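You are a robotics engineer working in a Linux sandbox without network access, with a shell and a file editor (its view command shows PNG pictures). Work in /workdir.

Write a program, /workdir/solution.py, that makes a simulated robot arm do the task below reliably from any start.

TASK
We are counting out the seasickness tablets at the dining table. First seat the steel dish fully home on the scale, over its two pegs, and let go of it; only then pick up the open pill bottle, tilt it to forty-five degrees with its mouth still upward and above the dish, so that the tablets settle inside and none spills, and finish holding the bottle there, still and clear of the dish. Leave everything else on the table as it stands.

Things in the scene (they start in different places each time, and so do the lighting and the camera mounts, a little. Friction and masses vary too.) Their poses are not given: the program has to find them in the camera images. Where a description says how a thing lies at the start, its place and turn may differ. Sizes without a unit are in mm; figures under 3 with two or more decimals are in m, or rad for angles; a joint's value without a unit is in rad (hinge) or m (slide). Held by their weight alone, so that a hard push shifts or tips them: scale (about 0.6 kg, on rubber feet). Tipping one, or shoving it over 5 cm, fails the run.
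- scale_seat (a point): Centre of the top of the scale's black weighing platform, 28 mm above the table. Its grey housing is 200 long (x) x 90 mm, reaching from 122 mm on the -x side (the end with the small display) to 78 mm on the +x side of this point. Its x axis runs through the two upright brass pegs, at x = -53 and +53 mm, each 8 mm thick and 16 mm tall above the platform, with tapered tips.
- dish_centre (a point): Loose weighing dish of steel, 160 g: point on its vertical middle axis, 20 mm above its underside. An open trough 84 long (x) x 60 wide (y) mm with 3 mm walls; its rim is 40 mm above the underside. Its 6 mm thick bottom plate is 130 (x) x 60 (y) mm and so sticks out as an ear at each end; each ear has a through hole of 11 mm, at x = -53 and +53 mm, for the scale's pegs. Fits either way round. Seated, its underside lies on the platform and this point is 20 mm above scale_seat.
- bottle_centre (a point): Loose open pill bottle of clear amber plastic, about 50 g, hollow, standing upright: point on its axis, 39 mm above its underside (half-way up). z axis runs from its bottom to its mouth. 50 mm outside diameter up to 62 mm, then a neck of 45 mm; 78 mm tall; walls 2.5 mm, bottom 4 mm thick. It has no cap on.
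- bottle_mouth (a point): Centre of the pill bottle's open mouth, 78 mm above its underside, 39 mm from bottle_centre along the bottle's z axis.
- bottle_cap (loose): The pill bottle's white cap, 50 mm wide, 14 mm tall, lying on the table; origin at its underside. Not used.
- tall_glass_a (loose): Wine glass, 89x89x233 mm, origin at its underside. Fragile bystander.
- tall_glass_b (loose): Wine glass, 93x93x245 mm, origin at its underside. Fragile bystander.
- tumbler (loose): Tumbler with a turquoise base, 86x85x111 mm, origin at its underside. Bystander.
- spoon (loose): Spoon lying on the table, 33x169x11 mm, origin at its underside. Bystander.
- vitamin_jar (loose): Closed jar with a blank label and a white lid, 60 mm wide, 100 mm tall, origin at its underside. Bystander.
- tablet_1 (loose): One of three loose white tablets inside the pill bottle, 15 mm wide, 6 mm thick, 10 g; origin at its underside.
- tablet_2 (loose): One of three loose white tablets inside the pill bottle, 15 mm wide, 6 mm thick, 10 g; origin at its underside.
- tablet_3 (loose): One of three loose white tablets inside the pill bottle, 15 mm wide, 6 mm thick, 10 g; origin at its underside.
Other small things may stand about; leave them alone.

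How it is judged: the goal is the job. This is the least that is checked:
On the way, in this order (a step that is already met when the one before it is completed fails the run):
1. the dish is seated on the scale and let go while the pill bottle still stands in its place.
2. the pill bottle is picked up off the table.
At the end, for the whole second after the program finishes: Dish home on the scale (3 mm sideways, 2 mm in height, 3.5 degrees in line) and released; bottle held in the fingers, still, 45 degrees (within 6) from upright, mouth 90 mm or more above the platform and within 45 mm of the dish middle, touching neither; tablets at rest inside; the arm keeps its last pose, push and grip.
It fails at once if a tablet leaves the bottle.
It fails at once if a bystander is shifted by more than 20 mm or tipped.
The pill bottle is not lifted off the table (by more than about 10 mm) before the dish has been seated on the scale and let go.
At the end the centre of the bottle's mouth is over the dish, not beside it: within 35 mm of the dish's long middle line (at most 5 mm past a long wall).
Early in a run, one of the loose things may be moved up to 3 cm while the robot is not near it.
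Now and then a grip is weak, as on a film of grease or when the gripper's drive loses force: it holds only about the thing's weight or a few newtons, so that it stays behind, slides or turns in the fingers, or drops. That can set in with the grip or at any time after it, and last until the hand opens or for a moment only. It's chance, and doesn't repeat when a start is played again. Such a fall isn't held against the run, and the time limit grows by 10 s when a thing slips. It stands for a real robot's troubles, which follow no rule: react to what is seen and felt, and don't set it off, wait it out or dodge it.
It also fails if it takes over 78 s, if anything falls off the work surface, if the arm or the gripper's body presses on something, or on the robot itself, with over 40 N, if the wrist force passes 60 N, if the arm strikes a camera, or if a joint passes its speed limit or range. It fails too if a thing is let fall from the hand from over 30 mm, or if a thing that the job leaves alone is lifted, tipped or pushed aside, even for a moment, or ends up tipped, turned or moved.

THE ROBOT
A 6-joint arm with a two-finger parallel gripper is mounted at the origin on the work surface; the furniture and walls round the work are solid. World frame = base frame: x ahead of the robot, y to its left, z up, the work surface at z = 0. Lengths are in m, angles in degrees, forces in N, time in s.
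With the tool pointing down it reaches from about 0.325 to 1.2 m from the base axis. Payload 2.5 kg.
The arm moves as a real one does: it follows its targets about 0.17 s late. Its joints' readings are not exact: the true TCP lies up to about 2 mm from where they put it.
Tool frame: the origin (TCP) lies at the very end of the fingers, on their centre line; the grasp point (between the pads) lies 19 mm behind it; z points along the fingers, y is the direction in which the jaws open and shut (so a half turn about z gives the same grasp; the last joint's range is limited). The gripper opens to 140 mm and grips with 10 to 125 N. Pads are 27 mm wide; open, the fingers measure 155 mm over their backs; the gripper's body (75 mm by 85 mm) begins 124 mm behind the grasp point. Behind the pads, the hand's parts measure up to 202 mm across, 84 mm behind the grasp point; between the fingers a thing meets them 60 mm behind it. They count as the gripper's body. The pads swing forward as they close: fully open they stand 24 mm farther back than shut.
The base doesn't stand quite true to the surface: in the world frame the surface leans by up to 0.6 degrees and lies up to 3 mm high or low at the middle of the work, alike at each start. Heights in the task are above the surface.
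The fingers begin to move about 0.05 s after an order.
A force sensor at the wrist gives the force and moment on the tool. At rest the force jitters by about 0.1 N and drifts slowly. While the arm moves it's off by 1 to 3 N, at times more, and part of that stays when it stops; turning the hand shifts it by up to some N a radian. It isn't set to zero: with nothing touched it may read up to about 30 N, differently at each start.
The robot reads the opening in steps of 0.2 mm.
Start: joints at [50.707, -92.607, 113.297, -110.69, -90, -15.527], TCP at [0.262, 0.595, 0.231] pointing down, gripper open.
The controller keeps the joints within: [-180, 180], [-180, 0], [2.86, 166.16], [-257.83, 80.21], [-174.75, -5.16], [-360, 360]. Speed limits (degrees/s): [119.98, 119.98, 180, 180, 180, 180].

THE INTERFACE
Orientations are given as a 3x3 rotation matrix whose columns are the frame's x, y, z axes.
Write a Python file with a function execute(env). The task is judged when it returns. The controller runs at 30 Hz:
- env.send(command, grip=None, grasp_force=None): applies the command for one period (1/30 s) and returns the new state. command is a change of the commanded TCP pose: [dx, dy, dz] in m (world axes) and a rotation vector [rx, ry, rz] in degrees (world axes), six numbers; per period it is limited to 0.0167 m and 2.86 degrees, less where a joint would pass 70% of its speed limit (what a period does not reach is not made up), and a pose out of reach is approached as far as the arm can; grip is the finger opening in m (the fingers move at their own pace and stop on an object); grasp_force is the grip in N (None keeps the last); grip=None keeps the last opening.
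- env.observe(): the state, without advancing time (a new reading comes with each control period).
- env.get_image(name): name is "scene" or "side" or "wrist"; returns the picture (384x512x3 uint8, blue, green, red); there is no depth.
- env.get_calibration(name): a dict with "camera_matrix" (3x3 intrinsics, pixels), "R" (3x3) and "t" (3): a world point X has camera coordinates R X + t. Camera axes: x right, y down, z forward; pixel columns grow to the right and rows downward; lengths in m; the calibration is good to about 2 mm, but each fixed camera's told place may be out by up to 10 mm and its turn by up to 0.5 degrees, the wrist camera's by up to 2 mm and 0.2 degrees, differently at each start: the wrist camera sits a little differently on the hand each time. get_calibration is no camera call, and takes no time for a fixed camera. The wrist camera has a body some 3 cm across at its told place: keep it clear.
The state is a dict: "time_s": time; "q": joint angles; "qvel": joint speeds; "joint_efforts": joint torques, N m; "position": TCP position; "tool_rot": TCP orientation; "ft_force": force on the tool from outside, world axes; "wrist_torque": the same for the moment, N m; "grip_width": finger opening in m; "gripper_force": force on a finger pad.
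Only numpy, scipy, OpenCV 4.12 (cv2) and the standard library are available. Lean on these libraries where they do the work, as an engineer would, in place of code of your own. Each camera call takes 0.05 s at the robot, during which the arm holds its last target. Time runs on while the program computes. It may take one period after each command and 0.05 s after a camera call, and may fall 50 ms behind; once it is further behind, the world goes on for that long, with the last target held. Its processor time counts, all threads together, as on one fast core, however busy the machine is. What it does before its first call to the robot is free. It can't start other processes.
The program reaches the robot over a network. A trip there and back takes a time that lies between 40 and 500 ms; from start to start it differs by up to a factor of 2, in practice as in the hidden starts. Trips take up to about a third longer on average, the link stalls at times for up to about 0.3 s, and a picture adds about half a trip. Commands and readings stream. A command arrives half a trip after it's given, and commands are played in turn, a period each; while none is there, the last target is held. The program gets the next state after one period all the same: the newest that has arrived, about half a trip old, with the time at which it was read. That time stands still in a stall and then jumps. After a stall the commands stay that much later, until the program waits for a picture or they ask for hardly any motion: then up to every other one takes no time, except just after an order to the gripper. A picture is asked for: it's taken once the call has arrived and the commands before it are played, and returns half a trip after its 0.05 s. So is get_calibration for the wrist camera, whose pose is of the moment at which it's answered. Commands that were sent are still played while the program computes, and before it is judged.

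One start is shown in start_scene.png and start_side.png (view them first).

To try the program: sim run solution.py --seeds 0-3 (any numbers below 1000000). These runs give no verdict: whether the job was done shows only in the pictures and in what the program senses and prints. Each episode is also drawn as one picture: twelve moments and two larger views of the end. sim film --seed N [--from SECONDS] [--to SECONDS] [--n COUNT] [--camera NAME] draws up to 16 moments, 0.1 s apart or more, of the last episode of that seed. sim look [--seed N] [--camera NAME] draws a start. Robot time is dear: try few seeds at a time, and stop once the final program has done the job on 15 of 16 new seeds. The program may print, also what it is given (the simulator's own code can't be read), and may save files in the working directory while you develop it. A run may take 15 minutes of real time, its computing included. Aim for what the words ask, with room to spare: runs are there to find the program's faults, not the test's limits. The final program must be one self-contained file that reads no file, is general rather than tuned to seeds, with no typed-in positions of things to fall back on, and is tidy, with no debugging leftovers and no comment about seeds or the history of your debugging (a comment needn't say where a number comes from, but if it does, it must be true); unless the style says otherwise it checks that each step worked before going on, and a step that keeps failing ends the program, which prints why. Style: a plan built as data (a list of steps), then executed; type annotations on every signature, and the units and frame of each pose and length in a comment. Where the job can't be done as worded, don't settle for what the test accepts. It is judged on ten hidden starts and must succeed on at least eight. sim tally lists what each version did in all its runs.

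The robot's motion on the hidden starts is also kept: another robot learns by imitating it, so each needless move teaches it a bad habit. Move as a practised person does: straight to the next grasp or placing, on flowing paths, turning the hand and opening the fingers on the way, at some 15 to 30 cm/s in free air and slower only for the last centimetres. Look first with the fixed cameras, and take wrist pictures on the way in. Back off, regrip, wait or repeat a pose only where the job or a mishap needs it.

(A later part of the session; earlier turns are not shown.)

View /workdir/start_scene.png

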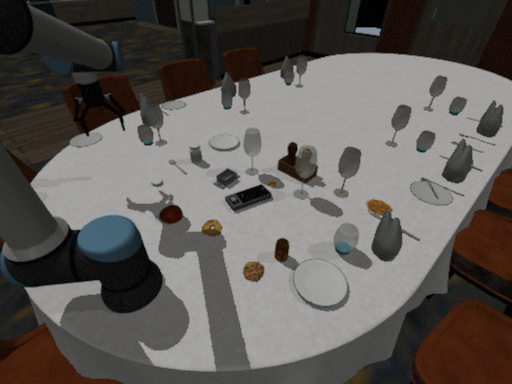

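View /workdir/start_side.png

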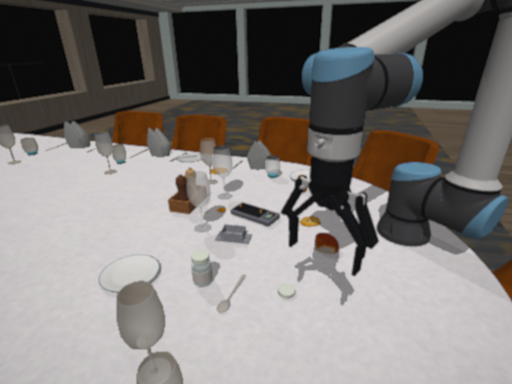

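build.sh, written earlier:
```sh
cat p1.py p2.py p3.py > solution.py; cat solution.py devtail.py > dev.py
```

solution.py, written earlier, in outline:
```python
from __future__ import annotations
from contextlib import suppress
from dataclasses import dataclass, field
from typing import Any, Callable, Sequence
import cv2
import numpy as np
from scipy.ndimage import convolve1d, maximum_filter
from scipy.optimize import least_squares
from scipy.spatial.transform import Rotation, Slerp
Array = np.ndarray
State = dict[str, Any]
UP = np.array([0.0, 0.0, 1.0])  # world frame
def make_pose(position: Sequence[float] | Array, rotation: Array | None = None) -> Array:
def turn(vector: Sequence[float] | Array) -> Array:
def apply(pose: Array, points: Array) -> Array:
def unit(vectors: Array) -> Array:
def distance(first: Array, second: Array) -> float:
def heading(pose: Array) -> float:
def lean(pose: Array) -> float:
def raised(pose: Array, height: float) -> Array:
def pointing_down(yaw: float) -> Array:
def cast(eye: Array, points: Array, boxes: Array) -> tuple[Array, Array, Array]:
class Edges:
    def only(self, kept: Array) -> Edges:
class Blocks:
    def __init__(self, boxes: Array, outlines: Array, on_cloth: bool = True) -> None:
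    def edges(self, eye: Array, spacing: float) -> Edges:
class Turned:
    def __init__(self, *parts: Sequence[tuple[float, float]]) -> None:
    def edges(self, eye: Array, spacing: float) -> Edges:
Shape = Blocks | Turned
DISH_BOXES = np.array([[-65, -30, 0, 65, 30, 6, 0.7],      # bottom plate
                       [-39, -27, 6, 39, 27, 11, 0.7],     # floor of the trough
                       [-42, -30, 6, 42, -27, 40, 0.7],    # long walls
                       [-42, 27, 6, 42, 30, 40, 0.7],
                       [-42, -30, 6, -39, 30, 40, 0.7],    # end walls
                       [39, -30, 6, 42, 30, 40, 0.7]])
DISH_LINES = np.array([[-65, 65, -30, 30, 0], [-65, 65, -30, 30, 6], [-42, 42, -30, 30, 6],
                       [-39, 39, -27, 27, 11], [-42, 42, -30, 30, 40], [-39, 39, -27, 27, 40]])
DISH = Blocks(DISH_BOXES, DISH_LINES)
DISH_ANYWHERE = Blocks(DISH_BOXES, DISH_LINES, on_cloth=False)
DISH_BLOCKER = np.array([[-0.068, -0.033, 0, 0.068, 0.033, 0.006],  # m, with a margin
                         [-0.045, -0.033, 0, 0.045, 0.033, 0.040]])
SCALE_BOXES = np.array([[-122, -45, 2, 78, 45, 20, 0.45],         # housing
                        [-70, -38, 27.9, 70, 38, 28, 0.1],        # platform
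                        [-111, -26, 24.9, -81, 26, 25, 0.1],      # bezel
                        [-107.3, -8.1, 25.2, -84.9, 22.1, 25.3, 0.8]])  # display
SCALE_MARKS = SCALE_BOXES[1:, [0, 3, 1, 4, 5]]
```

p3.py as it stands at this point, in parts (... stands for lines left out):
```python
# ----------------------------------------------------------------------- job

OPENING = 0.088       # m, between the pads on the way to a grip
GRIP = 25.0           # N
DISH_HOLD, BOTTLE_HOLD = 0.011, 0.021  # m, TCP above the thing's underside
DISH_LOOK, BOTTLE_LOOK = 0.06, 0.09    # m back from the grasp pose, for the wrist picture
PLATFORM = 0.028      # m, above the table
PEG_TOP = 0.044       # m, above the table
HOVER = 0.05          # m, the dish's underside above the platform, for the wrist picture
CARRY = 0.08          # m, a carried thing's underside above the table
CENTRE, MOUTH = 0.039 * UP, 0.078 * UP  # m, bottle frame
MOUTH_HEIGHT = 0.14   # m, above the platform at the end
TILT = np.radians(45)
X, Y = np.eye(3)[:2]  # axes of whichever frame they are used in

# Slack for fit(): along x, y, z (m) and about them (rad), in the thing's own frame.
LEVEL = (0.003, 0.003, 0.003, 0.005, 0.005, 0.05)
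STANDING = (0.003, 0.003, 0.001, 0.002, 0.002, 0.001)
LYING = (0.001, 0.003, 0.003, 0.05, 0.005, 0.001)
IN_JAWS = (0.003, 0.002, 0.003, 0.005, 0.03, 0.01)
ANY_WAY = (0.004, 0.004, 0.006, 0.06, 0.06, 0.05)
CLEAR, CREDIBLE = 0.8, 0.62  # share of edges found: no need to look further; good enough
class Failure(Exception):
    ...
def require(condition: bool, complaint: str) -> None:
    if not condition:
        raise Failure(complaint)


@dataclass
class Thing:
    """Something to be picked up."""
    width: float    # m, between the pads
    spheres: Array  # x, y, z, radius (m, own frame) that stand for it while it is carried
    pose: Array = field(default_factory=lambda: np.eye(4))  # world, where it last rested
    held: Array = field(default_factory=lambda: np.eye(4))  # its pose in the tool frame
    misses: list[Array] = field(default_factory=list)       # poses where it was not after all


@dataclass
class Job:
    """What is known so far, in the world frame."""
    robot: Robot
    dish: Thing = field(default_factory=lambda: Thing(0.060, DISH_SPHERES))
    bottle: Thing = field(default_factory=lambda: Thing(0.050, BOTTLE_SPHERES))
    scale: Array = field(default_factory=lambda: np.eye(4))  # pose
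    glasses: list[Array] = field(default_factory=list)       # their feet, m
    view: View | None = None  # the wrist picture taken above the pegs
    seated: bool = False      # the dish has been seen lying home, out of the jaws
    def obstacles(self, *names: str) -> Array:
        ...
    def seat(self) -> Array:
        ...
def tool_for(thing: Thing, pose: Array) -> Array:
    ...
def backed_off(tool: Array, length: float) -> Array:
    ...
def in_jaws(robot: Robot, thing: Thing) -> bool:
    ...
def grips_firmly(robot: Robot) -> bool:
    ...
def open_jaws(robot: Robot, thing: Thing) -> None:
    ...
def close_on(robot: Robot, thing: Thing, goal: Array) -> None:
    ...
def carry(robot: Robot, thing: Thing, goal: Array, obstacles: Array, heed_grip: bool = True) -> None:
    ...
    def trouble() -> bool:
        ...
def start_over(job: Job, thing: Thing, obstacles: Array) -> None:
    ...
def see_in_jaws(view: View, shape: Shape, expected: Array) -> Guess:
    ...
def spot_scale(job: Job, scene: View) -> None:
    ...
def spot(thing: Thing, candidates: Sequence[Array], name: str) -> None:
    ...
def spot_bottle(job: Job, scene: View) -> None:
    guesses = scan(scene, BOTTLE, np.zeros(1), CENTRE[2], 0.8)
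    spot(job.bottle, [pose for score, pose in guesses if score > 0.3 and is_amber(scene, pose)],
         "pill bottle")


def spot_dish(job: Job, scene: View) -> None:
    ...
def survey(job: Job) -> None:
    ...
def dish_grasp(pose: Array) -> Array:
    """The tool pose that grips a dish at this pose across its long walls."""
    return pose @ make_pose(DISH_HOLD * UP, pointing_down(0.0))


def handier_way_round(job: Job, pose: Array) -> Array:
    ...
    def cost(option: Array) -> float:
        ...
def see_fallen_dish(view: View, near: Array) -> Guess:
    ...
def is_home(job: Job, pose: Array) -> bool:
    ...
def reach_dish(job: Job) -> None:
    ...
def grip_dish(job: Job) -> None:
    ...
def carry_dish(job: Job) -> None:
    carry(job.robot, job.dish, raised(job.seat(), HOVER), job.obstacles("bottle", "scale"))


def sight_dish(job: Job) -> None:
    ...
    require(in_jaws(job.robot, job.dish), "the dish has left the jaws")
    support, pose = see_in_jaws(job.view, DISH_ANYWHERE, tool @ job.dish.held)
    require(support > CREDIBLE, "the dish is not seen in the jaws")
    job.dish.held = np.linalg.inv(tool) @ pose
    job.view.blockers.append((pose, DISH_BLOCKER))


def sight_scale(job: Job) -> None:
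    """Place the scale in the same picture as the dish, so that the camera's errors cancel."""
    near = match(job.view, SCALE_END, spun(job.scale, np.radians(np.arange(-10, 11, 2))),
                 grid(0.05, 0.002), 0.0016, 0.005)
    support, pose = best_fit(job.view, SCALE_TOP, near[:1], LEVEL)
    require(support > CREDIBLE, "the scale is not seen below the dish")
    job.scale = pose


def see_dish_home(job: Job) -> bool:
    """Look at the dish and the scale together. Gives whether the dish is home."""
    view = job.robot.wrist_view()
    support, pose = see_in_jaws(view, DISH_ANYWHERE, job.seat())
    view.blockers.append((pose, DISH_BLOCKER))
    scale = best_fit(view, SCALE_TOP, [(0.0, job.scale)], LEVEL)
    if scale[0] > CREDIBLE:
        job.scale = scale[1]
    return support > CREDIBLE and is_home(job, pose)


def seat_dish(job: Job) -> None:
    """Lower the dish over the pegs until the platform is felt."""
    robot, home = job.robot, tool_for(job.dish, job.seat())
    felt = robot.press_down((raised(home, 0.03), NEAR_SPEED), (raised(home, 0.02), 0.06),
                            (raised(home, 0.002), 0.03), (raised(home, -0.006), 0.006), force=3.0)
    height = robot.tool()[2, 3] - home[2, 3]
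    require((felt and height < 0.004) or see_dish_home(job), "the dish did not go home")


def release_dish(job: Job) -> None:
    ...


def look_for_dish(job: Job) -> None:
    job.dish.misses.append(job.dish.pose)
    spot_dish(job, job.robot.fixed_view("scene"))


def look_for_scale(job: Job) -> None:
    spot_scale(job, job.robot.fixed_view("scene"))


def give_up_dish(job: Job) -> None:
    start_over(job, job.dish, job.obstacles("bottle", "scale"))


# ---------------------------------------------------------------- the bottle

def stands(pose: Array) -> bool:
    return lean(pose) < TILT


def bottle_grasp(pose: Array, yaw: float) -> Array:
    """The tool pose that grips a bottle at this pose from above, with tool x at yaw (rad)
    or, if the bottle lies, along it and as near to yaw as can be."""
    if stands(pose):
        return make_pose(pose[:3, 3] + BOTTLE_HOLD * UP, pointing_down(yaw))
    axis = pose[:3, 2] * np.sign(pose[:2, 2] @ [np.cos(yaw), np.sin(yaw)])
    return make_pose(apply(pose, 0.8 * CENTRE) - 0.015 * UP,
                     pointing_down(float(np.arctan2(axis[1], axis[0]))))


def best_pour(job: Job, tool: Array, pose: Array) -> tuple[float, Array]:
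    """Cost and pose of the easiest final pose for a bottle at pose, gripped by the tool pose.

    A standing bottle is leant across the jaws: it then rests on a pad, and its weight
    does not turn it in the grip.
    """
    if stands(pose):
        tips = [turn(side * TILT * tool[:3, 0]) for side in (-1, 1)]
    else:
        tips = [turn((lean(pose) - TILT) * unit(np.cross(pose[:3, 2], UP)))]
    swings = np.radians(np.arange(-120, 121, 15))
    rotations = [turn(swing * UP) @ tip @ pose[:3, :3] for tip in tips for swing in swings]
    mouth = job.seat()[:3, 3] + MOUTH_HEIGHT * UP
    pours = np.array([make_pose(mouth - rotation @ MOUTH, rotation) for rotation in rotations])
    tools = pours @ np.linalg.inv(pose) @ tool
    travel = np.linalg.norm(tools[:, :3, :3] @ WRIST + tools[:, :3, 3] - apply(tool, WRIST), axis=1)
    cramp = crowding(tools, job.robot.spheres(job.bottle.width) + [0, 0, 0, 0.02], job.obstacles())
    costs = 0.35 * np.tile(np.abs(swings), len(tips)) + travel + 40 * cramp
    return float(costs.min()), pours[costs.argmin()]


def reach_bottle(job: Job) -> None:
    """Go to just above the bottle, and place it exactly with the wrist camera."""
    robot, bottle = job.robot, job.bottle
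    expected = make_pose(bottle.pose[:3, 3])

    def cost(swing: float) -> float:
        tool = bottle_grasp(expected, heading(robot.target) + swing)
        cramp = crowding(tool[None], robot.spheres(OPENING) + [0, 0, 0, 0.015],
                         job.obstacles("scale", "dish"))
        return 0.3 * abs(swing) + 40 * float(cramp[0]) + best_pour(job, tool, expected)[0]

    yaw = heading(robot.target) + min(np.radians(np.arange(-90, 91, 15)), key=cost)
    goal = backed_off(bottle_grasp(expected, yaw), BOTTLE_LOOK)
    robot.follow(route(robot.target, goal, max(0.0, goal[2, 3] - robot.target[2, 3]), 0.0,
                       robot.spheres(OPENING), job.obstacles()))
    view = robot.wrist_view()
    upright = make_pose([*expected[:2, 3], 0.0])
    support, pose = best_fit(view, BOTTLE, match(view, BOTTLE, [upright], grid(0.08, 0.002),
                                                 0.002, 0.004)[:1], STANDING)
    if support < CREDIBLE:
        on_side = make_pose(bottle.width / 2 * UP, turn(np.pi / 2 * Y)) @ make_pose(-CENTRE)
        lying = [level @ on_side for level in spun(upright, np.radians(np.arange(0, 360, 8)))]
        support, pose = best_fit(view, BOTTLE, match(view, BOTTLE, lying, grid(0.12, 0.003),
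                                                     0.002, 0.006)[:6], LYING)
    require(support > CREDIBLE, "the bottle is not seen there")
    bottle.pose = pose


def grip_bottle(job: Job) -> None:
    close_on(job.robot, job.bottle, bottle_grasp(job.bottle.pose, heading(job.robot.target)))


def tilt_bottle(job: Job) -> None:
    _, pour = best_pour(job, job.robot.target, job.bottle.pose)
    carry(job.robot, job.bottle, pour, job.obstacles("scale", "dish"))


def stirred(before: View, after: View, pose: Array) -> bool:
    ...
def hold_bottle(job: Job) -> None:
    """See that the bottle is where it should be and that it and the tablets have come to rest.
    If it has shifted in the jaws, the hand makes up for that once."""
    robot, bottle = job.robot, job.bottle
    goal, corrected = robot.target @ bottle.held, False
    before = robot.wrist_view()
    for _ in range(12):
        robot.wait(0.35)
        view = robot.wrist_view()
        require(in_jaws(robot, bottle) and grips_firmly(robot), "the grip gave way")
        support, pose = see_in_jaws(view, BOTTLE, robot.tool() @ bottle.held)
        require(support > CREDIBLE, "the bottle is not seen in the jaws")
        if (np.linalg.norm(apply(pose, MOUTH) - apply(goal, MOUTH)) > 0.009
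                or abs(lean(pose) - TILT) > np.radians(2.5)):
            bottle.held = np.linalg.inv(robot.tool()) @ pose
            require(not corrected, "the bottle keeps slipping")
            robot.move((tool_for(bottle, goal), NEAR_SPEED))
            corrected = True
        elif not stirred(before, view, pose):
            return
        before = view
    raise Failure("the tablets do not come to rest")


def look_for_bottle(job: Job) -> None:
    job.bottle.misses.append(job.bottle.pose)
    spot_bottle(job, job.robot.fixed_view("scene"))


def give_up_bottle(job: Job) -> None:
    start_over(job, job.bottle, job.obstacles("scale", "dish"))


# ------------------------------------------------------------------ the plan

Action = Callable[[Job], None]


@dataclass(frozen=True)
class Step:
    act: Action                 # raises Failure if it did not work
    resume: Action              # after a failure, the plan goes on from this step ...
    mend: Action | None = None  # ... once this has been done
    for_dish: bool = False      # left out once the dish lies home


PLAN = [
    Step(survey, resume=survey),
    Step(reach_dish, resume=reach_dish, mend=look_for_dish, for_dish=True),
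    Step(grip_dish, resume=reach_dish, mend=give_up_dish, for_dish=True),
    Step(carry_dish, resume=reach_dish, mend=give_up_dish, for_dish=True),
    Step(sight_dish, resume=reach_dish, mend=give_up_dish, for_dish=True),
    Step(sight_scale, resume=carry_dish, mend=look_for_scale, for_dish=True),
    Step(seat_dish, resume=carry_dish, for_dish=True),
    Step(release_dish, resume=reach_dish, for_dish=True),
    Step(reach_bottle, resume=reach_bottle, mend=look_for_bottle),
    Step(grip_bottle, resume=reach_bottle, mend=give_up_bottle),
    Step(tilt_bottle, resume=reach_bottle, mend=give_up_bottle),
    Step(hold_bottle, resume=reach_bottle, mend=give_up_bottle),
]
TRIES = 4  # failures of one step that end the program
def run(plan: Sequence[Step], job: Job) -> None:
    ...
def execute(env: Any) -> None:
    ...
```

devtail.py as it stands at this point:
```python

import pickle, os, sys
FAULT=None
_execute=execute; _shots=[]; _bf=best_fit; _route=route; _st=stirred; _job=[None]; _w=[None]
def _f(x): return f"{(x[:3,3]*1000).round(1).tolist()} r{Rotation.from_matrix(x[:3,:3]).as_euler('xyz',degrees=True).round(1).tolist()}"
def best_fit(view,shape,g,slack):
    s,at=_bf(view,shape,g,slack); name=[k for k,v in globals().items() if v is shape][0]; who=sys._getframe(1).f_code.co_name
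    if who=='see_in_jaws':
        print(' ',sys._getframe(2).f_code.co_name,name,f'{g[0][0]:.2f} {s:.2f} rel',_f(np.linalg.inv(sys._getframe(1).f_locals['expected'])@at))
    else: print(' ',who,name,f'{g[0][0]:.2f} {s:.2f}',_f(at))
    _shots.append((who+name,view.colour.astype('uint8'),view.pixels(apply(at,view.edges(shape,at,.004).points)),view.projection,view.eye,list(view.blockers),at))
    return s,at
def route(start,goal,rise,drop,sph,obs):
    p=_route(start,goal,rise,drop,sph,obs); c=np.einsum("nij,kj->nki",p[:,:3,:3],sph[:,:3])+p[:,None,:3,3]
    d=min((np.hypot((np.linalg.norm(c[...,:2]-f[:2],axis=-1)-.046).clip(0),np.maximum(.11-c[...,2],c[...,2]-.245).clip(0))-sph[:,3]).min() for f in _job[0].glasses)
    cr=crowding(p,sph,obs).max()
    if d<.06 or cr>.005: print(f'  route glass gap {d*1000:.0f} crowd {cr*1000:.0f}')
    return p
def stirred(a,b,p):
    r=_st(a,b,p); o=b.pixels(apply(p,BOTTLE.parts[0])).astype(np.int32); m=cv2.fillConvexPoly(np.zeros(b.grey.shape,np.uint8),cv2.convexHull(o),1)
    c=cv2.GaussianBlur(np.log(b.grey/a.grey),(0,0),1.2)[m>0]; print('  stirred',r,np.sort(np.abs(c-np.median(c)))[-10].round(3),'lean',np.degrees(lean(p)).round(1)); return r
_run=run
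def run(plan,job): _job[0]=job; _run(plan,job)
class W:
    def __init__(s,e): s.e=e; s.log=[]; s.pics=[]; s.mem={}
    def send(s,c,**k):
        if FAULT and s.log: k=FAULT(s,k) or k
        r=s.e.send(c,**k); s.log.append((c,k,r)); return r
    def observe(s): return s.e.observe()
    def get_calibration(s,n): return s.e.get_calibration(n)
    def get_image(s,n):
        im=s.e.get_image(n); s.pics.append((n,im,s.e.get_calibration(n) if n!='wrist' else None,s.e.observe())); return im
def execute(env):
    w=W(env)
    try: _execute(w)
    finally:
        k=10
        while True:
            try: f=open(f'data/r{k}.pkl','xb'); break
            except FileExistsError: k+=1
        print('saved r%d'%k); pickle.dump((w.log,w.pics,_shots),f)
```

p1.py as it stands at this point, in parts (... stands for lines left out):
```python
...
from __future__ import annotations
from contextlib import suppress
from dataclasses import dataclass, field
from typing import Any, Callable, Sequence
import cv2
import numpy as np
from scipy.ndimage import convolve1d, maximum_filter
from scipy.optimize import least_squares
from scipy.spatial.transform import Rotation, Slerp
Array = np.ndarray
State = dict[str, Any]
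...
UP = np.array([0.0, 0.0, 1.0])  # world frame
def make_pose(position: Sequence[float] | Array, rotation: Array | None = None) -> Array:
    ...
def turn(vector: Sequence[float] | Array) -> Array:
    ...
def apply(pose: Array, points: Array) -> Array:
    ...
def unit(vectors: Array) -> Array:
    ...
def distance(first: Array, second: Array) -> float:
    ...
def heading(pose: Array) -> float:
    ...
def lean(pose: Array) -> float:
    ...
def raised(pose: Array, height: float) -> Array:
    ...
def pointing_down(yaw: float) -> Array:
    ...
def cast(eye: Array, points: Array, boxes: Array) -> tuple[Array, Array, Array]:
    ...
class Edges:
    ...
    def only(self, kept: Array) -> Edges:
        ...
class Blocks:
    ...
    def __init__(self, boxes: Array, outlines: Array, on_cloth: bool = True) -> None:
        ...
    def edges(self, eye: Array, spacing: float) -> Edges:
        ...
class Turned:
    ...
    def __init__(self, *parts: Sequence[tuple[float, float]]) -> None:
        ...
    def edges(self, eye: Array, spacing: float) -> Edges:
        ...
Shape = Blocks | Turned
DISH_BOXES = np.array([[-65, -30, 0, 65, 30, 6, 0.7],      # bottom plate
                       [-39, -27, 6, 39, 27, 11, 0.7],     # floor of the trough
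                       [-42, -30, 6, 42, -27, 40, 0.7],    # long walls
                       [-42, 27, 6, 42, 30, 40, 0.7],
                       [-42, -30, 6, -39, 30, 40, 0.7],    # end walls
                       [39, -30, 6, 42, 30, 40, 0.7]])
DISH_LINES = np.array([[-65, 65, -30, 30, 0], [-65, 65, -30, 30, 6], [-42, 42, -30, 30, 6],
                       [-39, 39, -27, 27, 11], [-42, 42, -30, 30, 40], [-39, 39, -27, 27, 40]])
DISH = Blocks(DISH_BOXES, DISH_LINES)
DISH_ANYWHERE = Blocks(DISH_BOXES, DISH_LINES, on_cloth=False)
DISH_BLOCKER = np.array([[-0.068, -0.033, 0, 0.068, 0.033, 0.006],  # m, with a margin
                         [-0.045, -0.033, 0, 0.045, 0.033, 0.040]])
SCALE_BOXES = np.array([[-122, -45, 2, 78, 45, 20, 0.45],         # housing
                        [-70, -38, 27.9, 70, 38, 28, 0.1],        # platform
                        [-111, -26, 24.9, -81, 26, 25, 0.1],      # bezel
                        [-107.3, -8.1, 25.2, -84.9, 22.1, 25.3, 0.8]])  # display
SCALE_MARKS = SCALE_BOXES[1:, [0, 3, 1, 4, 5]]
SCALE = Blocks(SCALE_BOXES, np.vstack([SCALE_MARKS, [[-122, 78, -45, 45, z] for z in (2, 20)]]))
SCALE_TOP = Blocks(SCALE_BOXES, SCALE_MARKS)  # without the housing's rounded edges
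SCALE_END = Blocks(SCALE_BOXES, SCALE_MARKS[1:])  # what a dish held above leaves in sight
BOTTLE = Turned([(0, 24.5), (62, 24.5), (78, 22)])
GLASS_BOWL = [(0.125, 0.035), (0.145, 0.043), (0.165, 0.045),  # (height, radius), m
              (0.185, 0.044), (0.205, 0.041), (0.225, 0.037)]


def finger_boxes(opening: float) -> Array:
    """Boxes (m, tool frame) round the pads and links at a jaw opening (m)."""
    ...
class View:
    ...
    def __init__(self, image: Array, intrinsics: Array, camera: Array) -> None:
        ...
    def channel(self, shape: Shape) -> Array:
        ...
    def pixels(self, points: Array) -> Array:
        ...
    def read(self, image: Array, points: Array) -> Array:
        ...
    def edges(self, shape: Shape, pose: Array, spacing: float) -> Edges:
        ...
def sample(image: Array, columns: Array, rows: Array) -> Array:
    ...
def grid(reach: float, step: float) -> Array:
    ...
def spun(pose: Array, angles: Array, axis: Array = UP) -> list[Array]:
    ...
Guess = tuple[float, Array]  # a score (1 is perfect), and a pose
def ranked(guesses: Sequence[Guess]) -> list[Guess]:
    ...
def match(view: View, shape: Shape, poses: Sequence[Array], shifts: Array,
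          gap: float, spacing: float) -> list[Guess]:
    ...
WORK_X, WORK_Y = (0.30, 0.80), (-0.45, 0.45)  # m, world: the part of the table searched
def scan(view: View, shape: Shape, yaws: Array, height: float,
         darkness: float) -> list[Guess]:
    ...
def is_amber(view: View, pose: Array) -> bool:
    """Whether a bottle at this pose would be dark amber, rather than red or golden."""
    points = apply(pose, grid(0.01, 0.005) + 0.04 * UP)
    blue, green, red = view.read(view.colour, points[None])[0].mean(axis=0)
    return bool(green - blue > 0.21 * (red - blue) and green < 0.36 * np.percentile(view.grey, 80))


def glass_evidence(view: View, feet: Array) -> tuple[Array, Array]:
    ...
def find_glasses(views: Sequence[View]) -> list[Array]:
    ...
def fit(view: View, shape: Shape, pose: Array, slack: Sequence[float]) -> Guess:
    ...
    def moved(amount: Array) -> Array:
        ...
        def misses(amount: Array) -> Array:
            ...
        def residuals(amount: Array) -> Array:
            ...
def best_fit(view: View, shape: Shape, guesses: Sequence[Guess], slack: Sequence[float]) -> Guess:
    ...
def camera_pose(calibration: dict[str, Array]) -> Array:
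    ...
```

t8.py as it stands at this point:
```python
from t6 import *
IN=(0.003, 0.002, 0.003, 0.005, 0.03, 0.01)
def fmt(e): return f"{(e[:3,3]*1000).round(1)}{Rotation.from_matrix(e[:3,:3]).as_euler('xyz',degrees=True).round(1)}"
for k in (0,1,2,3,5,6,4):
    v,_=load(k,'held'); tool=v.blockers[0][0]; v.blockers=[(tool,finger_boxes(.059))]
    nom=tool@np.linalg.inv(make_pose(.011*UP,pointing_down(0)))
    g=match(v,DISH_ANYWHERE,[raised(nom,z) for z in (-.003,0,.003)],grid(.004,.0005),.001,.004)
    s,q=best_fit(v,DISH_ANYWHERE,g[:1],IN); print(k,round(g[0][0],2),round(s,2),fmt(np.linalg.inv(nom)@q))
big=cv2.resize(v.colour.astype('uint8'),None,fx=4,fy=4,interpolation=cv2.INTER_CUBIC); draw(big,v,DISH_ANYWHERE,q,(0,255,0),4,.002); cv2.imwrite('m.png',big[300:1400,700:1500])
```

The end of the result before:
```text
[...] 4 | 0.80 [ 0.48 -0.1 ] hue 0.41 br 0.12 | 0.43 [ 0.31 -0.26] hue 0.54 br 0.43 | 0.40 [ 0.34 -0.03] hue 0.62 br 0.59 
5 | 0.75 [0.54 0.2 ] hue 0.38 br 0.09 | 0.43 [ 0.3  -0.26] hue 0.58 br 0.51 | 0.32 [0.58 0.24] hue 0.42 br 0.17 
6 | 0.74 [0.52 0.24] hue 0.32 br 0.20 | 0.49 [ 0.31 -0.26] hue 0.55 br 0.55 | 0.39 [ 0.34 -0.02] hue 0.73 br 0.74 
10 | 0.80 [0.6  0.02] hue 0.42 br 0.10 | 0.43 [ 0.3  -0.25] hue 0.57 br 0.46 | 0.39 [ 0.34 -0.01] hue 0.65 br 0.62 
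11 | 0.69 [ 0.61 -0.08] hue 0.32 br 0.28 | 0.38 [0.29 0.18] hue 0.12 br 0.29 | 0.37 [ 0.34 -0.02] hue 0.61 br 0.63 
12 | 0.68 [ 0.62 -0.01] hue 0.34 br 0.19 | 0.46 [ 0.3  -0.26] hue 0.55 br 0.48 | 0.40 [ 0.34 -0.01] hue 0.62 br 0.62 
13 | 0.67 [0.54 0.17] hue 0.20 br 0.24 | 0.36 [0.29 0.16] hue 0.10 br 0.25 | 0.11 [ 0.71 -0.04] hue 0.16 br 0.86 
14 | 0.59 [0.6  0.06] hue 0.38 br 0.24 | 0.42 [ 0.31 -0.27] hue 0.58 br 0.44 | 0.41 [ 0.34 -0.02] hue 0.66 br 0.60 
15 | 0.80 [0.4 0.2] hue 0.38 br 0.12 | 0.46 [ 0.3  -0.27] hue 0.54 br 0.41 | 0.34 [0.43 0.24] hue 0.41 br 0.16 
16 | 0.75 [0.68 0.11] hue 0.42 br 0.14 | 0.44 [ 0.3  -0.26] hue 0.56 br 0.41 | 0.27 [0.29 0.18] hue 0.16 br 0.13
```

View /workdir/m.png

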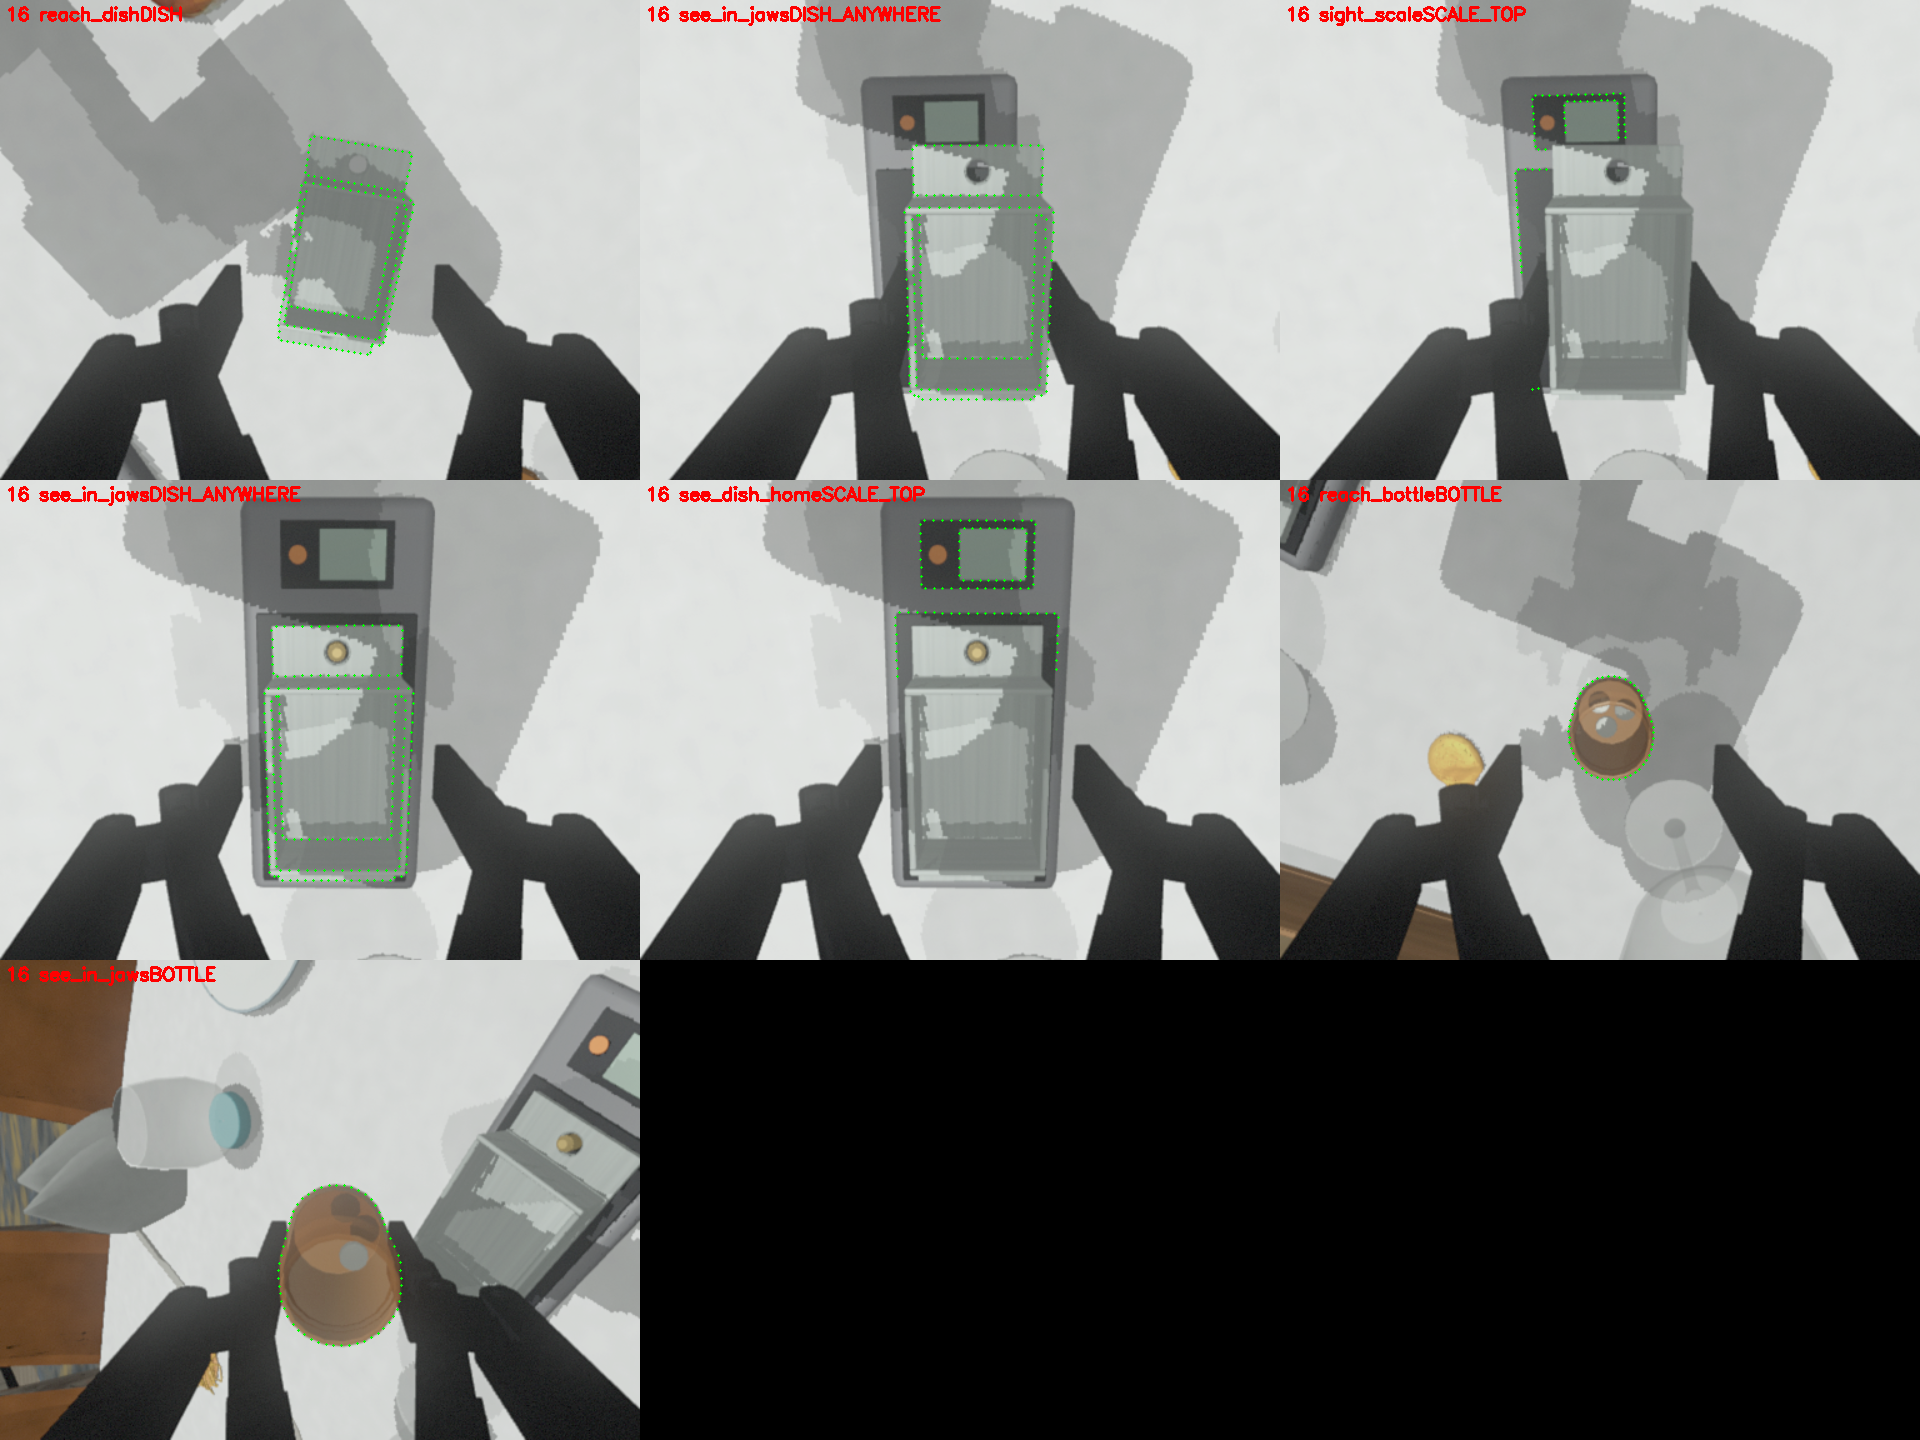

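```bash
cd /workdir; python3 - <<'E'
s=open('p3.py').read()
def rep(a,b):
    global s
    assert s.count(a)==1,(s.count(a),a)
    s=s.replace(a,b)
def between(a,b,new):
    global s
    i=s.index(a); j=s.index(b); s=s[:i]+new+s[j:]
rep("GRIP = 25.0           # N","GRIP = 15.0           # N: light, so that a jammed dish slides rather than presses hard")
rep("DISH_HOLD, BOTTLE_HOLD = 0.011, 0.021  # m, TCP above the thing's underside\n","PAD = 0.019           # m, from the TCP back to the grasp point\nDISH_HOLD, BOTTLE_HOLD = 0.030, 0.040  # m, grasp point above the thing's underside\n")
rep("HOVER = 0.05          # m, the dish's underside above the platform, for the wrist picture\n","HOVER = (-0.012, 0.0, 0.05)  # m, seat frame: where the held dish leaves the display in sight\n")
rep("make_pose(DISH_HOLD * UP, pointing_down(0.0))","make_pose((DISH_HOLD - PAD) * UP, pointing_down(0.0))")
rep("raised(job.seat(), HOVER)","job.seat() @ make_pose(HOVER)")
rep('''    spot(job.bottle, [pose for score, pose in guesses if score > 0.3 and is_amber(scene, pose)],
         "pill bottle")''','''    guesses = ranked([(score + 0.2 * is_amber(scene, pose), pose) for score, pose in guesses])
    spot(job.bottle, [pose for score, pose in guesses if score > 0.5], "pill bottle")''')
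between("def sight_scale","def see_dish_home",'''def see_scale(view: View, near: Array) -> Guess:
    """Fit the scale, which may have been nudged from the pose near, and is partly hidden."""
    starts = [near @ make_pose(x * X) for x in (-0.04, -0.02, 0.0, 0.02, 0.04)]
    shifts = np.array([[x, y, 0.0] for x in np.arange(-0.01, 0.0101, 0.002)
                       for y in np.arange(-0.05, 0.0501, 0.002)]) @ near[:3, :3].T
    yaws = np.radians(np.arange(-12, 13, 2))
    guesses = ranked([match(view, SCALE, spun(start, yaws), shifts, 0.0016, 0.007)[0]
                      for start in starts])
    return best_fit(view, SCALE_TOP, guesses[:2], LEVEL)


def sight_scale(job: Job) -> None:
    """Place the scale in the same picture as the dish, so that the camera's errors cancel."""
    support, pose = see_scale(job.view, job.scale)
    if support > CREDIBLE:
        job.scale = pose
    else:
        spot_scale(job, job.robot.fixed_view("scene"))
    require(support > CLEAR, "the scale is not seen clearly below the dish")


''')
between("def look_for_scale","def give_up_dish","")
rep("Step(sight_scale, resume=carry_dish, mend=look_for_scale, for_dish=True)","Step(sight_scale, resume=carry_dish, for_dish=True)")
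rep("(raised(home, 0.002), 0.03), (raised(home, -0.006), 0.006), force=3.0)","(raised(home, 0.0005), 0.03), (raised(home, -0.006), 0.004), force=2.5)")
between("def bottle_grasp","def best_pour",'''def bottle_grasp(pose: Array, pitch: float = 0.0) -> Array:
    """The tool pose that grips a bottle at this pose from above, across its y axis, with the
    hand leaning by pitch (rad) about that axis."""
    if stands(pose):
        pads = pose @ make_pose(BOTTLE_HOLD * UP, turn(pitch * Y) @ pointing_down(0.0))
    else:
        along = np.cross(pose[:3, 1], UP)
        pads = make_pose(apply(pose, 0.8 * CENTRE) + 0.004 * UP,
                         pointing_down(float(np.arctan2(along[1], along[0]))))
    return backed_off(pads, -PAD)


''')
rep("turn(side * TILT * tool[:3, 0])","turn(side * TILT * pose[:3, 0])")
between("def reach_bottle","def tilt_bottle",'''def best_bottle_grasp(job: Job, pose: Array) -> tuple[Array, Array]:
    """The bottle's pose turned about its own axis to suit the handiest grasp, and that
    grasp's tool pose. The hand turns or leans to keep off its neighbours."""
    robot = job.robot
    spheres, obstacles = robot.spheres(OPENING) + [0, 0, 0, 0.005], job.obstacles("scale", "dish")
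    pitches = np.radians([0, 8, -8, 16, -16, 24, -24])
    spins = np.radians(np.arange(0, 360, 15) if stands(pose) else [0, 180])
    options = []
    for turned in spun(pose, spins):
        swing = np.arccos(np.clip(bottle_grasp(turned)[:3, 0] @ robot.target[:3, 0], -1, 1))
        if swing < np.radians(100):
            tools = np.array([bottle_grasp(turned, pitch) for pitch in pitches])
            costs = 0.3 * swing + np.abs(pitches) + 40 * crowding(tools, spheres, obstacles)
            tool = tools[costs.argmin()]
            options.append((costs.min() + best_pour(job, tool, turned)[0], turned, tool))
    return min(options, key=lambda option: option[0])[1:]


def see_bottle(view: View, near: Array) -> Guess:
    """Fit a bottle that stands on the table near a pose or, failing that, has toppled there."""
    upright = raised(near, -near[2, 3])
    guesses = match(view, BOTTLE, [upright], grid(0.08, 0.002), 0.002, 0.004)
    standing = best_fit(view, BOTTLE, guesses[:1], STANDING)
    if standing[0] >= CLEAR:
        return standing
    on_side = make_pose(0.025 * UP, turn(np.pi / 2 * Y)) @ make_pose(-CENTRE)
    poses = [level @ on_side for level in spun(upright, np.radians(np.arange(0, 360, 8)))]
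    lying = best_fit(view, BOTTLE, match(view, BOTTLE, poses, grid(0.12, 0.003), 0.002, 0.006)[:6], LYING)
    return lying if lying[0] > standing[0] + 0.1 else standing


def reach_bottle(job: Job) -> None:
    """Go to just above the bottle, and place it exactly with the wrist camera."""
    robot, bottle = job.robot, job.bottle
    upright = make_pose(bottle.pose[:3, 3], turn(heading(robot.target) * UP))
    expected, tool = best_bottle_grasp(job, upright)
    goal = backed_off(tool, BOTTLE_LOOK)
    robot.follow(route(robot.target, goal, max(0.0, goal[2, 3] - robot.target[2, 3]), 0.0,
                       robot.spheres(OPENING), job.obstacles()))
    support, pose = see_bottle(robot.wrist_view(), expected)
    require(support > CREDIBLE, "the bottle is not seen there")
    bottle.pose = pose


def grip_bottle(job: Job) -> None:
    job.bottle.pose, tool = best_bottle_grasp(job, job.bottle.pose)
    close_on(job.robot, job.bottle, tool)


''')
between("def stirred","def look_for_bottle",'''def sight_bottle(job: Job) -> None:
    """See that the bottle is held as meant. If it has shifted in the jaws, make up for it once."""
    robot, bottle = job.robot, job.bottle
    goal = job.pour
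    for last_try in (False, True):
        job.view = robot.wrist_view()
        require(in_jaws(robot, bottle) and grips_firmly(robot), "the grip gave way")
        support, pose = see_in_jaws(job.view, BOTTLE, robot.tool() @ bottle.held)
        require(support > CREDIBLE, "the bottle is not seen in the jaws")
        if (np.linalg.norm(apply(pose, MOUTH) - apply(goal, MOUTH)) < 0.01
                and abs(lean(pose) - TILT) < np.radians(2.5)):
            return
        bottle.held = np.linalg.inv(robot.tool()) @ pose
        require(not last_try, "the bottle keeps slipping")
        robot.move((tool_for(bottle, goal), NEAR_SPEED))


def stirred(before: View, after: View, pose: Array) -> bool:
    """Whether anything moved, between two pictures, within the outline of a bottle at pose."""
    outline = after.pixels(apply(pose, BOTTLE.parts[0])).astype(np.int32)
    inside = cv2.fillConvexPoly(np.zeros(after.grey.shape, np.uint8), cv2.convexHull(outline), 1)
    change = cv2.GaussianBlur(np.log(after.grey / before.grey), (0, 0), 1.5)[inside > 0]
    return bool(np.count_nonzero(np.abs(change - np.median(change)) > 0.07) > 10)


def let_settle(job: Job) -> None:
    """Hold still, and see that the bottle and its tablets have come to rest."""
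    robot = job.robot
    robot.wait(0.5)
    view = robot.wrist_view()
    require(in_jaws(robot, job.bottle) and grips_firmly(robot), "the grip gave way")
    require(not stirred(job.view, view, job.pour), "the bottle or its tablets are still moving")


''')
rep("goal = job.pour\n","goal = job.pour\n")
rep("    robot, bottle = job.robot, job.bottle\n    goal = job.pour\n","    robot, bottle, goal = job.robot, job.bottle, job.pour\n")
rep('''    _, pour = best_pour(job, job.robot.target, job.bottle.pose)
    carry(job.robot, job.bottle, pour,''','''    _, job.pour = best_pour(job, job.robot.target, job.bottle.pose)
    carry(job.robot, job.bottle, job.pour,''')
rep("    view: View | None = None  # the wrist picture taken above the pegs\n","    pour: Array = field(default_factory=lambda: np.eye(4))   # the bottle's final pose\n    view: View | None = None  # the last wrist picture of a held thing\n")
rep("    Step(hold_bottle, resume=reach_bottle, mend=give_up_bottle),\n","    Step(sight_bottle, resume=reach_bottle, mend=give_up_bottle),\n    Step(let_settle, resume=sight_bottle),\n")
rep("TRIES = 4","TRIES = 5")
open('p3.py','w').write(s)
s=open('p1.py').read()
between("SCALE_END =","BOTTLE = Turned","")
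rep("green - blue > 0.21 *","green - blue > 0.19 *")
open('p1.py','w').write(s)
E
sed -i 's/(0,0),1.2)/(0,0),1.5)/' devtail.py; sh build.sh
cat > t10.py <<'E'
from solution import *
import solution,pickle,time
def shots(k):
    for n,im,px,P,eye,bl,at in pickle.load(open(f'data/r{k}.pkl','rb'))[2]:
        v=View(im,np.eye(3),np.eye(4)); v.projection=P; v.eye=eye; v.blockers=bl; yield n,v,at
def fmt(e): return f"{(e[:3,3]*1000).round(1)}{Rotation.from_matrix(e[:3,:3]).as_euler('xyz',degrees=True).round(1)}"
if __name__=='__main__':
  rng=np.random.default_rng(0)
  for k in list(range(7))+list(range(10,17)):
    S=list(shots(k)); n,v,at=[x for x in S if x[0] in('scale','sight_scaleSCALE_TOP')][0]
    if k==12: at=[x for x in S if x[0] in('sight_scaleSCALE_TOP')][1][2]
    o=''
    for j in range(2):
        t=time.process_time(); s,p=see_scale(v,at@make_pose([*rng.uniform(-.04,.04,2),0],turn(UP*rng.uniform(-.15,.15)))); o+=f' {s:.2f} {fmt(np.linalg.inv(at)@p)} {time.process_time()-t:.2f}'
    n,v,at=[x for x in S if x[0] in('bottle','reach_bottleBOTTLE')][0]; o+=' |'
    for r in (24.5,24,23.5):
        solution.BOTTLE=Turned([(0,r),(62,r),(78,r-2.3)]); s,p=fit(v,solution.BOTTLE,at,(.003,.003,.01,.002,.002,.001)); o+=f' {s:.2f} z{p[2,3]*1000:.1f}'
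    print(k,o)
E
OMP_NUM_THREADS=1 OPENBLAS_NUM_THREADS=1 python3 t10.py
```

```text
0  0.99 [-0.  -0.1 -0.1][-0.   0.  -0.1] 0.18 1.00 [-0.  -0.  -0.1][ 0.  0. -0.] 0.24 | 0.98 z-3.7 0.92 z1.0 0.85 z4.9
1  1.00 [-0. -0. -0.][-0. -0. -0.] 0.16 1.00 [ 0.   0.3 -0. ][ 0.  -0.   0.2] 0.15 | 1.00 z-6.0 0.99 z-0.9 1.00 z3.8
2  0.97 [-0.  -0.1  0.1][-0.   0.  -0.1] 0.17 0.97 [-0.   0.1 -0.2][0. 0. 0.] 0.29 | 0.98 z-6.2 0.92 z-1.8 0.83 z2.3
3  0.99 [0.  0.1 0.4][-0.   0.   0.1] 0.24 0.99 [0.  0.2 0.4][0.  0.  0.1] 0.25 | 1.00 z-1.0 1.00 z3.6 0.96 z7.6
4  0.93 [0.  0.1 0.1][0.  0.  0.1] 0.19 0.93 [0.  0.1 0.1][0.  0.  0.1] 0.16 | 1.00 z-4.3 1.00 z0.7 0.99 z5.9
5  0.99 [-0.  -0.1 -0.2][ 0.  -0.  -0.1] 0.16 0.99 [-0.  -0.  -0.2][ 0. -0. -0.] 0.15 | 0.87 z-4.3 0.89 z0.3 0.90 z2.7
6  1.00 [-0.  0.  0.][0. 0. 0.] 0.19 1.00 [-0.   0.   0.1][0. 0. 0.] 0.19 | 1.00 z-3.0 1.00 z1.7 0.98 z6.2
10  0.99 [-0.   0.  -0.1][-0.  0.  0.] 0.18 0.99 [-0.  0. -0.][0. 0. 0.] 0.17 | 0.99 z-3.3 0.98 z1.7 1.00 z6.4
11  1.00 [-0.  -0.  -0.3][-0.   0.1 -0. ] 0.23 1.00 [-0.   0.  -0.2][-0.   0.1  0. ] 0.24 | 0.99 z-5.2 1.00 z-1.2 0.95 z3.4
12  0.96 [ 0.1 -2.1  4.2][-0.1 -0.1 -0.8] 0.23 0.99 [-0.  -0.7 -1.8][-0.   0.  -0.4] 0.16 | 0.95 z-3.1 0.93 z0.4 0.81 z4.0
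13  1.00 [ 0.  -0.1  0. ][ 0.  0. -0.] 0.24 1.00 [-0.  -0.1 -0. ][-0.   0.  -0.1] 0.20 | 0.99 z-4.7 0.92 z0.2 0.82 z4.4
14  1.00 [0.  0.  0.2][ 0. -0.  0.] 0.26 1.00 [ 0.  -0.   0.1][ 0. -0. -0.] 0.23 | 0.98 z-3.2 0.97 z1.9 0.96 z6.0
15  0.97 [-0.   0.4 -0.4][0.  0.  0.2] 0.24 0.97 [-0.  -0.  -0.1][-0.  0. -0.] 0.20 | 1.00 z-6.1 1.00 z-1.4 1.00 z3.0
16  0.99 [-0.  -0.1 -0.3][ 0.  0. -0.] 0.19 0.99 [-0.1 -0.2 -0.7][ 0.   0.  -0.1] 0.19 | 1.00 z-2.1 0.99 z2.9 0.99 z7.6
```

```bash
cd /workdir; python3 - <<'E'
import pickle,numpy as np
for k in list(range(7))+list(range(10,17)):
    log=pickle.load(open(f'data/r{k}.pkl','rb'))[0]
    a=np.array([[s['grip_width'],s['gripper_force'],s['position'][2]] for c,_,s in log]); m=(a[:,0]<.062)&(a[:,2]>.045)
    print(k,a[m,1].min().round(1),end='; ')
s=open('p3.py').read()
a='''    support, pose = see_scale(job.view, job.scale)
    if support > CREDIBLE:'''
assert a in s
s=s.replace(a,'''    support, pose = see_scale(job.view, job.scale)
    lengthways = abs((np.linalg.inv(job.scale) @ pose)[0, 3])
    if support > CREDIBLE:''').replace('require(support > CLEAR, "the scale is not seen clearly below the dish")','require(support > CLEAR and lengthways < 0.03, "too little of the scale\'s display is in sight")')
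open('p3.py','w').write(s)
s=open('p1.py').read().replace("(0, 24.5), (62, 24.5)","(0, 24.2), (62, 24.2)"); open('p1.py','w').write(s)
E
sh build.sh
cat > fault.py <<'E'

def mkfault(events):
    # each event: (thing, condition(state, job), opening, periods)
    def f(w,k):
        s=w.log[-1][2]; m=w.mem; job=_job[0]
        if 'left' in m:
            m['left']-=1
            if 'grip' in k: del m['left']; return k
            if m['left']==0: del m['left']; return {'grip':0.0}
            return k
        i=m.get('i',0)
        if i<len(events):
            name,cond,op,n=events[i]; th=getattr(job,name)
            if abs(s['grip_width']-th.width)<.003 and s['gripper_force']>8 and cond(s['position'],th,job):
                m['i']=i+1; m['left']=n; print(f"  FAULT {name} {s['time_s']:.1f}"); return {'grip':th.width+op}
    return f
far=lambda p,t,j: np.linalg.norm(p[:2]-t.pose[:2,3])>.06
lift=lambda p,t,j: True
onscale=lambda p,t,j: np.linalg.norm(p[:2]-j.scale[:2,3])<.045
E
mk(){ cat dev.py fault.py > f$1.py; echo "FAULT=mkfault($2)" >> f$1.py; }
mk A "[('dish',far,.004,6),('bottle',lift,.002,25)]"; mk B "[('dish',onscale,.004,6),('bottle',far,.004,6)]"
sim run fA.py --seeds 13-13; sim run fB.py --seeds 7-7
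```

```text
0 24.8; 1 24.8; 2 24.8; 3 24.8; 4 6.7; 5 24.8; 6 24.8; 10 24.8; 11 24.7; 12 24.8; 13 24.8; 14 24.8; 15 24.8; 16 24.8; seed 13: ran (25.5 s, 1.92 s of it while the program computed)
  peaks (forces smoothed over 0.04 s; joint_speed as a share of its limit): {'wrist_N': 8.65, 'joint_speed': 0.41}
  printed:
      reach_dish DISH 0.38 0.95 [465.6, 132.9, -1.6] r[-0.1, -0.1, 131.2]
      FAULT dish 6.4
    7.0 s, carry_dish: the grip gave way
      reach_dish DISH 0.21 0.15 [550.2, -19.4, 44.1] r[0.0, 0.0, 155.9]
      see_fallen_dish DISH_ANYWHERE 0.37 0.99 [516.8, 14.4, -0.1] r[-0.1, -0.0, 150.5]
      route glass gap 65 crowd 33
      sight_dish DISH_ANYWHERE 0.60 0.96 rel [-0.1, 0.1, -1.9] r[-0.2, -0.1, -0.1]
      see_scale SCALE_TOP 0.78 0.99 [570.8, -125.0, -0.1] r[0.0, 0.0, -10.6]
      see_dish_home DISH_ANYWHERE 0.66 0.96 rel [-0.0, 0.1, -0.5] r[-0.2, -0.1, 0.0]
      see_dish_home SCALE_TOP 0.00 0.99 [570.4, -125.3, 0.2] r[0.0, 0.1, -10.8]
      route glass gap 55 crowd 0
      see_bottle BOTTLE 0.82 1.00 [679.0, 112.2, -0.3] r[-0.0, 0.0, -145.6]
      route glass gap 23 crowd 11
      sight_bottle BOTTLE 0.81 0.92 rel [0.6, 0.2, -3.1] r[-0.0, 1.3, 0.0]
      stirred False 0.015 lean 45.0
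    Done: the dish is home and the bottle is held tilted above it.
    saved r17
seed 13 drawn, picture: /workdir/pics/film_32_13.png
1 run
seed 7: ran (33.2 s, 3.43 s of it while the program computed)
  peaks (forces smoothed over 0.04 s; joint_speed as a share of its limit): {'wrist_N': 9.01, 'joint_speed': 0.48}
  printed:
      reach_dish DISH 0.59 0.97 [508.3, 248.8, -1.2] r[-0.1, 0.1, -157.6]
      route glass gap 55 crowd 2
      FAULT dish 8.2
    8.7 s, sight_dish: the dish has left the jaws
      reach_dish DISH 0.29 0.37 [613.1, -203.2, 43.5] r[-0.0, -0.0, 167.6]
      see_fallen_dish DISH_ANYWHERE 0.69 0.94 [593.9, -211.7, 37.4] r[-0.5, -8.4, 169.7]
      route glass gap 65 crowd 71
      sight_dish DISH_ANYWHERE 0.69 0.96 rel [0.1, 1.8, -1.3] r[-0.2, -0.3, 0.1]
      see_scale SCALE_TOP 0.80 0.99 [611.2, -206.2, 0.2] r[-0.0, 0.0, -12.7]
      see_dish_home DISH_ANYWHERE 0.73 0.97 rel [-0.3, 0.2, -1.3] r[-0.1, 0.0, 0.1]
      see_dish_home SCALE_TOP 0.00 0.99 [610.8, -205.7, -0.7] r[-0.0, 0.1, -12.4]
      route glass gap 42 crowd 0
      see_bottle BOTTLE 0.85 0.87 [626.5, -14.6, -0.2] r[-0.0, 0.0, -162.8]
      route glass gap 40 crowd 0
      FAULT bottle 22.0
    22.4 s, tilt_bottle: the grip gave way
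      see_bottle BOTTLE 0.38 0.31 [657.1, -110.8, 0.0] r[-0.0, 0.0, -162.8]
      see_bottle BOTTLE 0.53 0.89 [647.9, -132.3, 25.1] r[-179.4, 90.0, -110.8]
      route glass gap -26 crowd 77
      sight_bottle BOTTLE 0.80 0.58 rel [-2.9, 1.9, 1.8] r[0.1, -1.0, 0.0]
      sight_bottle BOTTLE 0.82 0.71 rel [0.5, 1.7, 2.5] r[-0.0, -5.3, 0.0]
      sight_bottle BOTTLE 0.81 0.70 rel [-0.5, -0.0, 0.1] r[-0.0, 0.4, 0.0]
      sight_bottle BOTTLE 0.82 0.70 rel [-0.3, -0.0, 0.1] r[-0.0, 0.2, 0.0]
      stirred False 0.02 lean 45.0
    Done: the dish is home and the bottle is held tilted above it.
    saved r18
seed 7 drawn, picture: /workdir/pics/film_33_7.png
1 run
```

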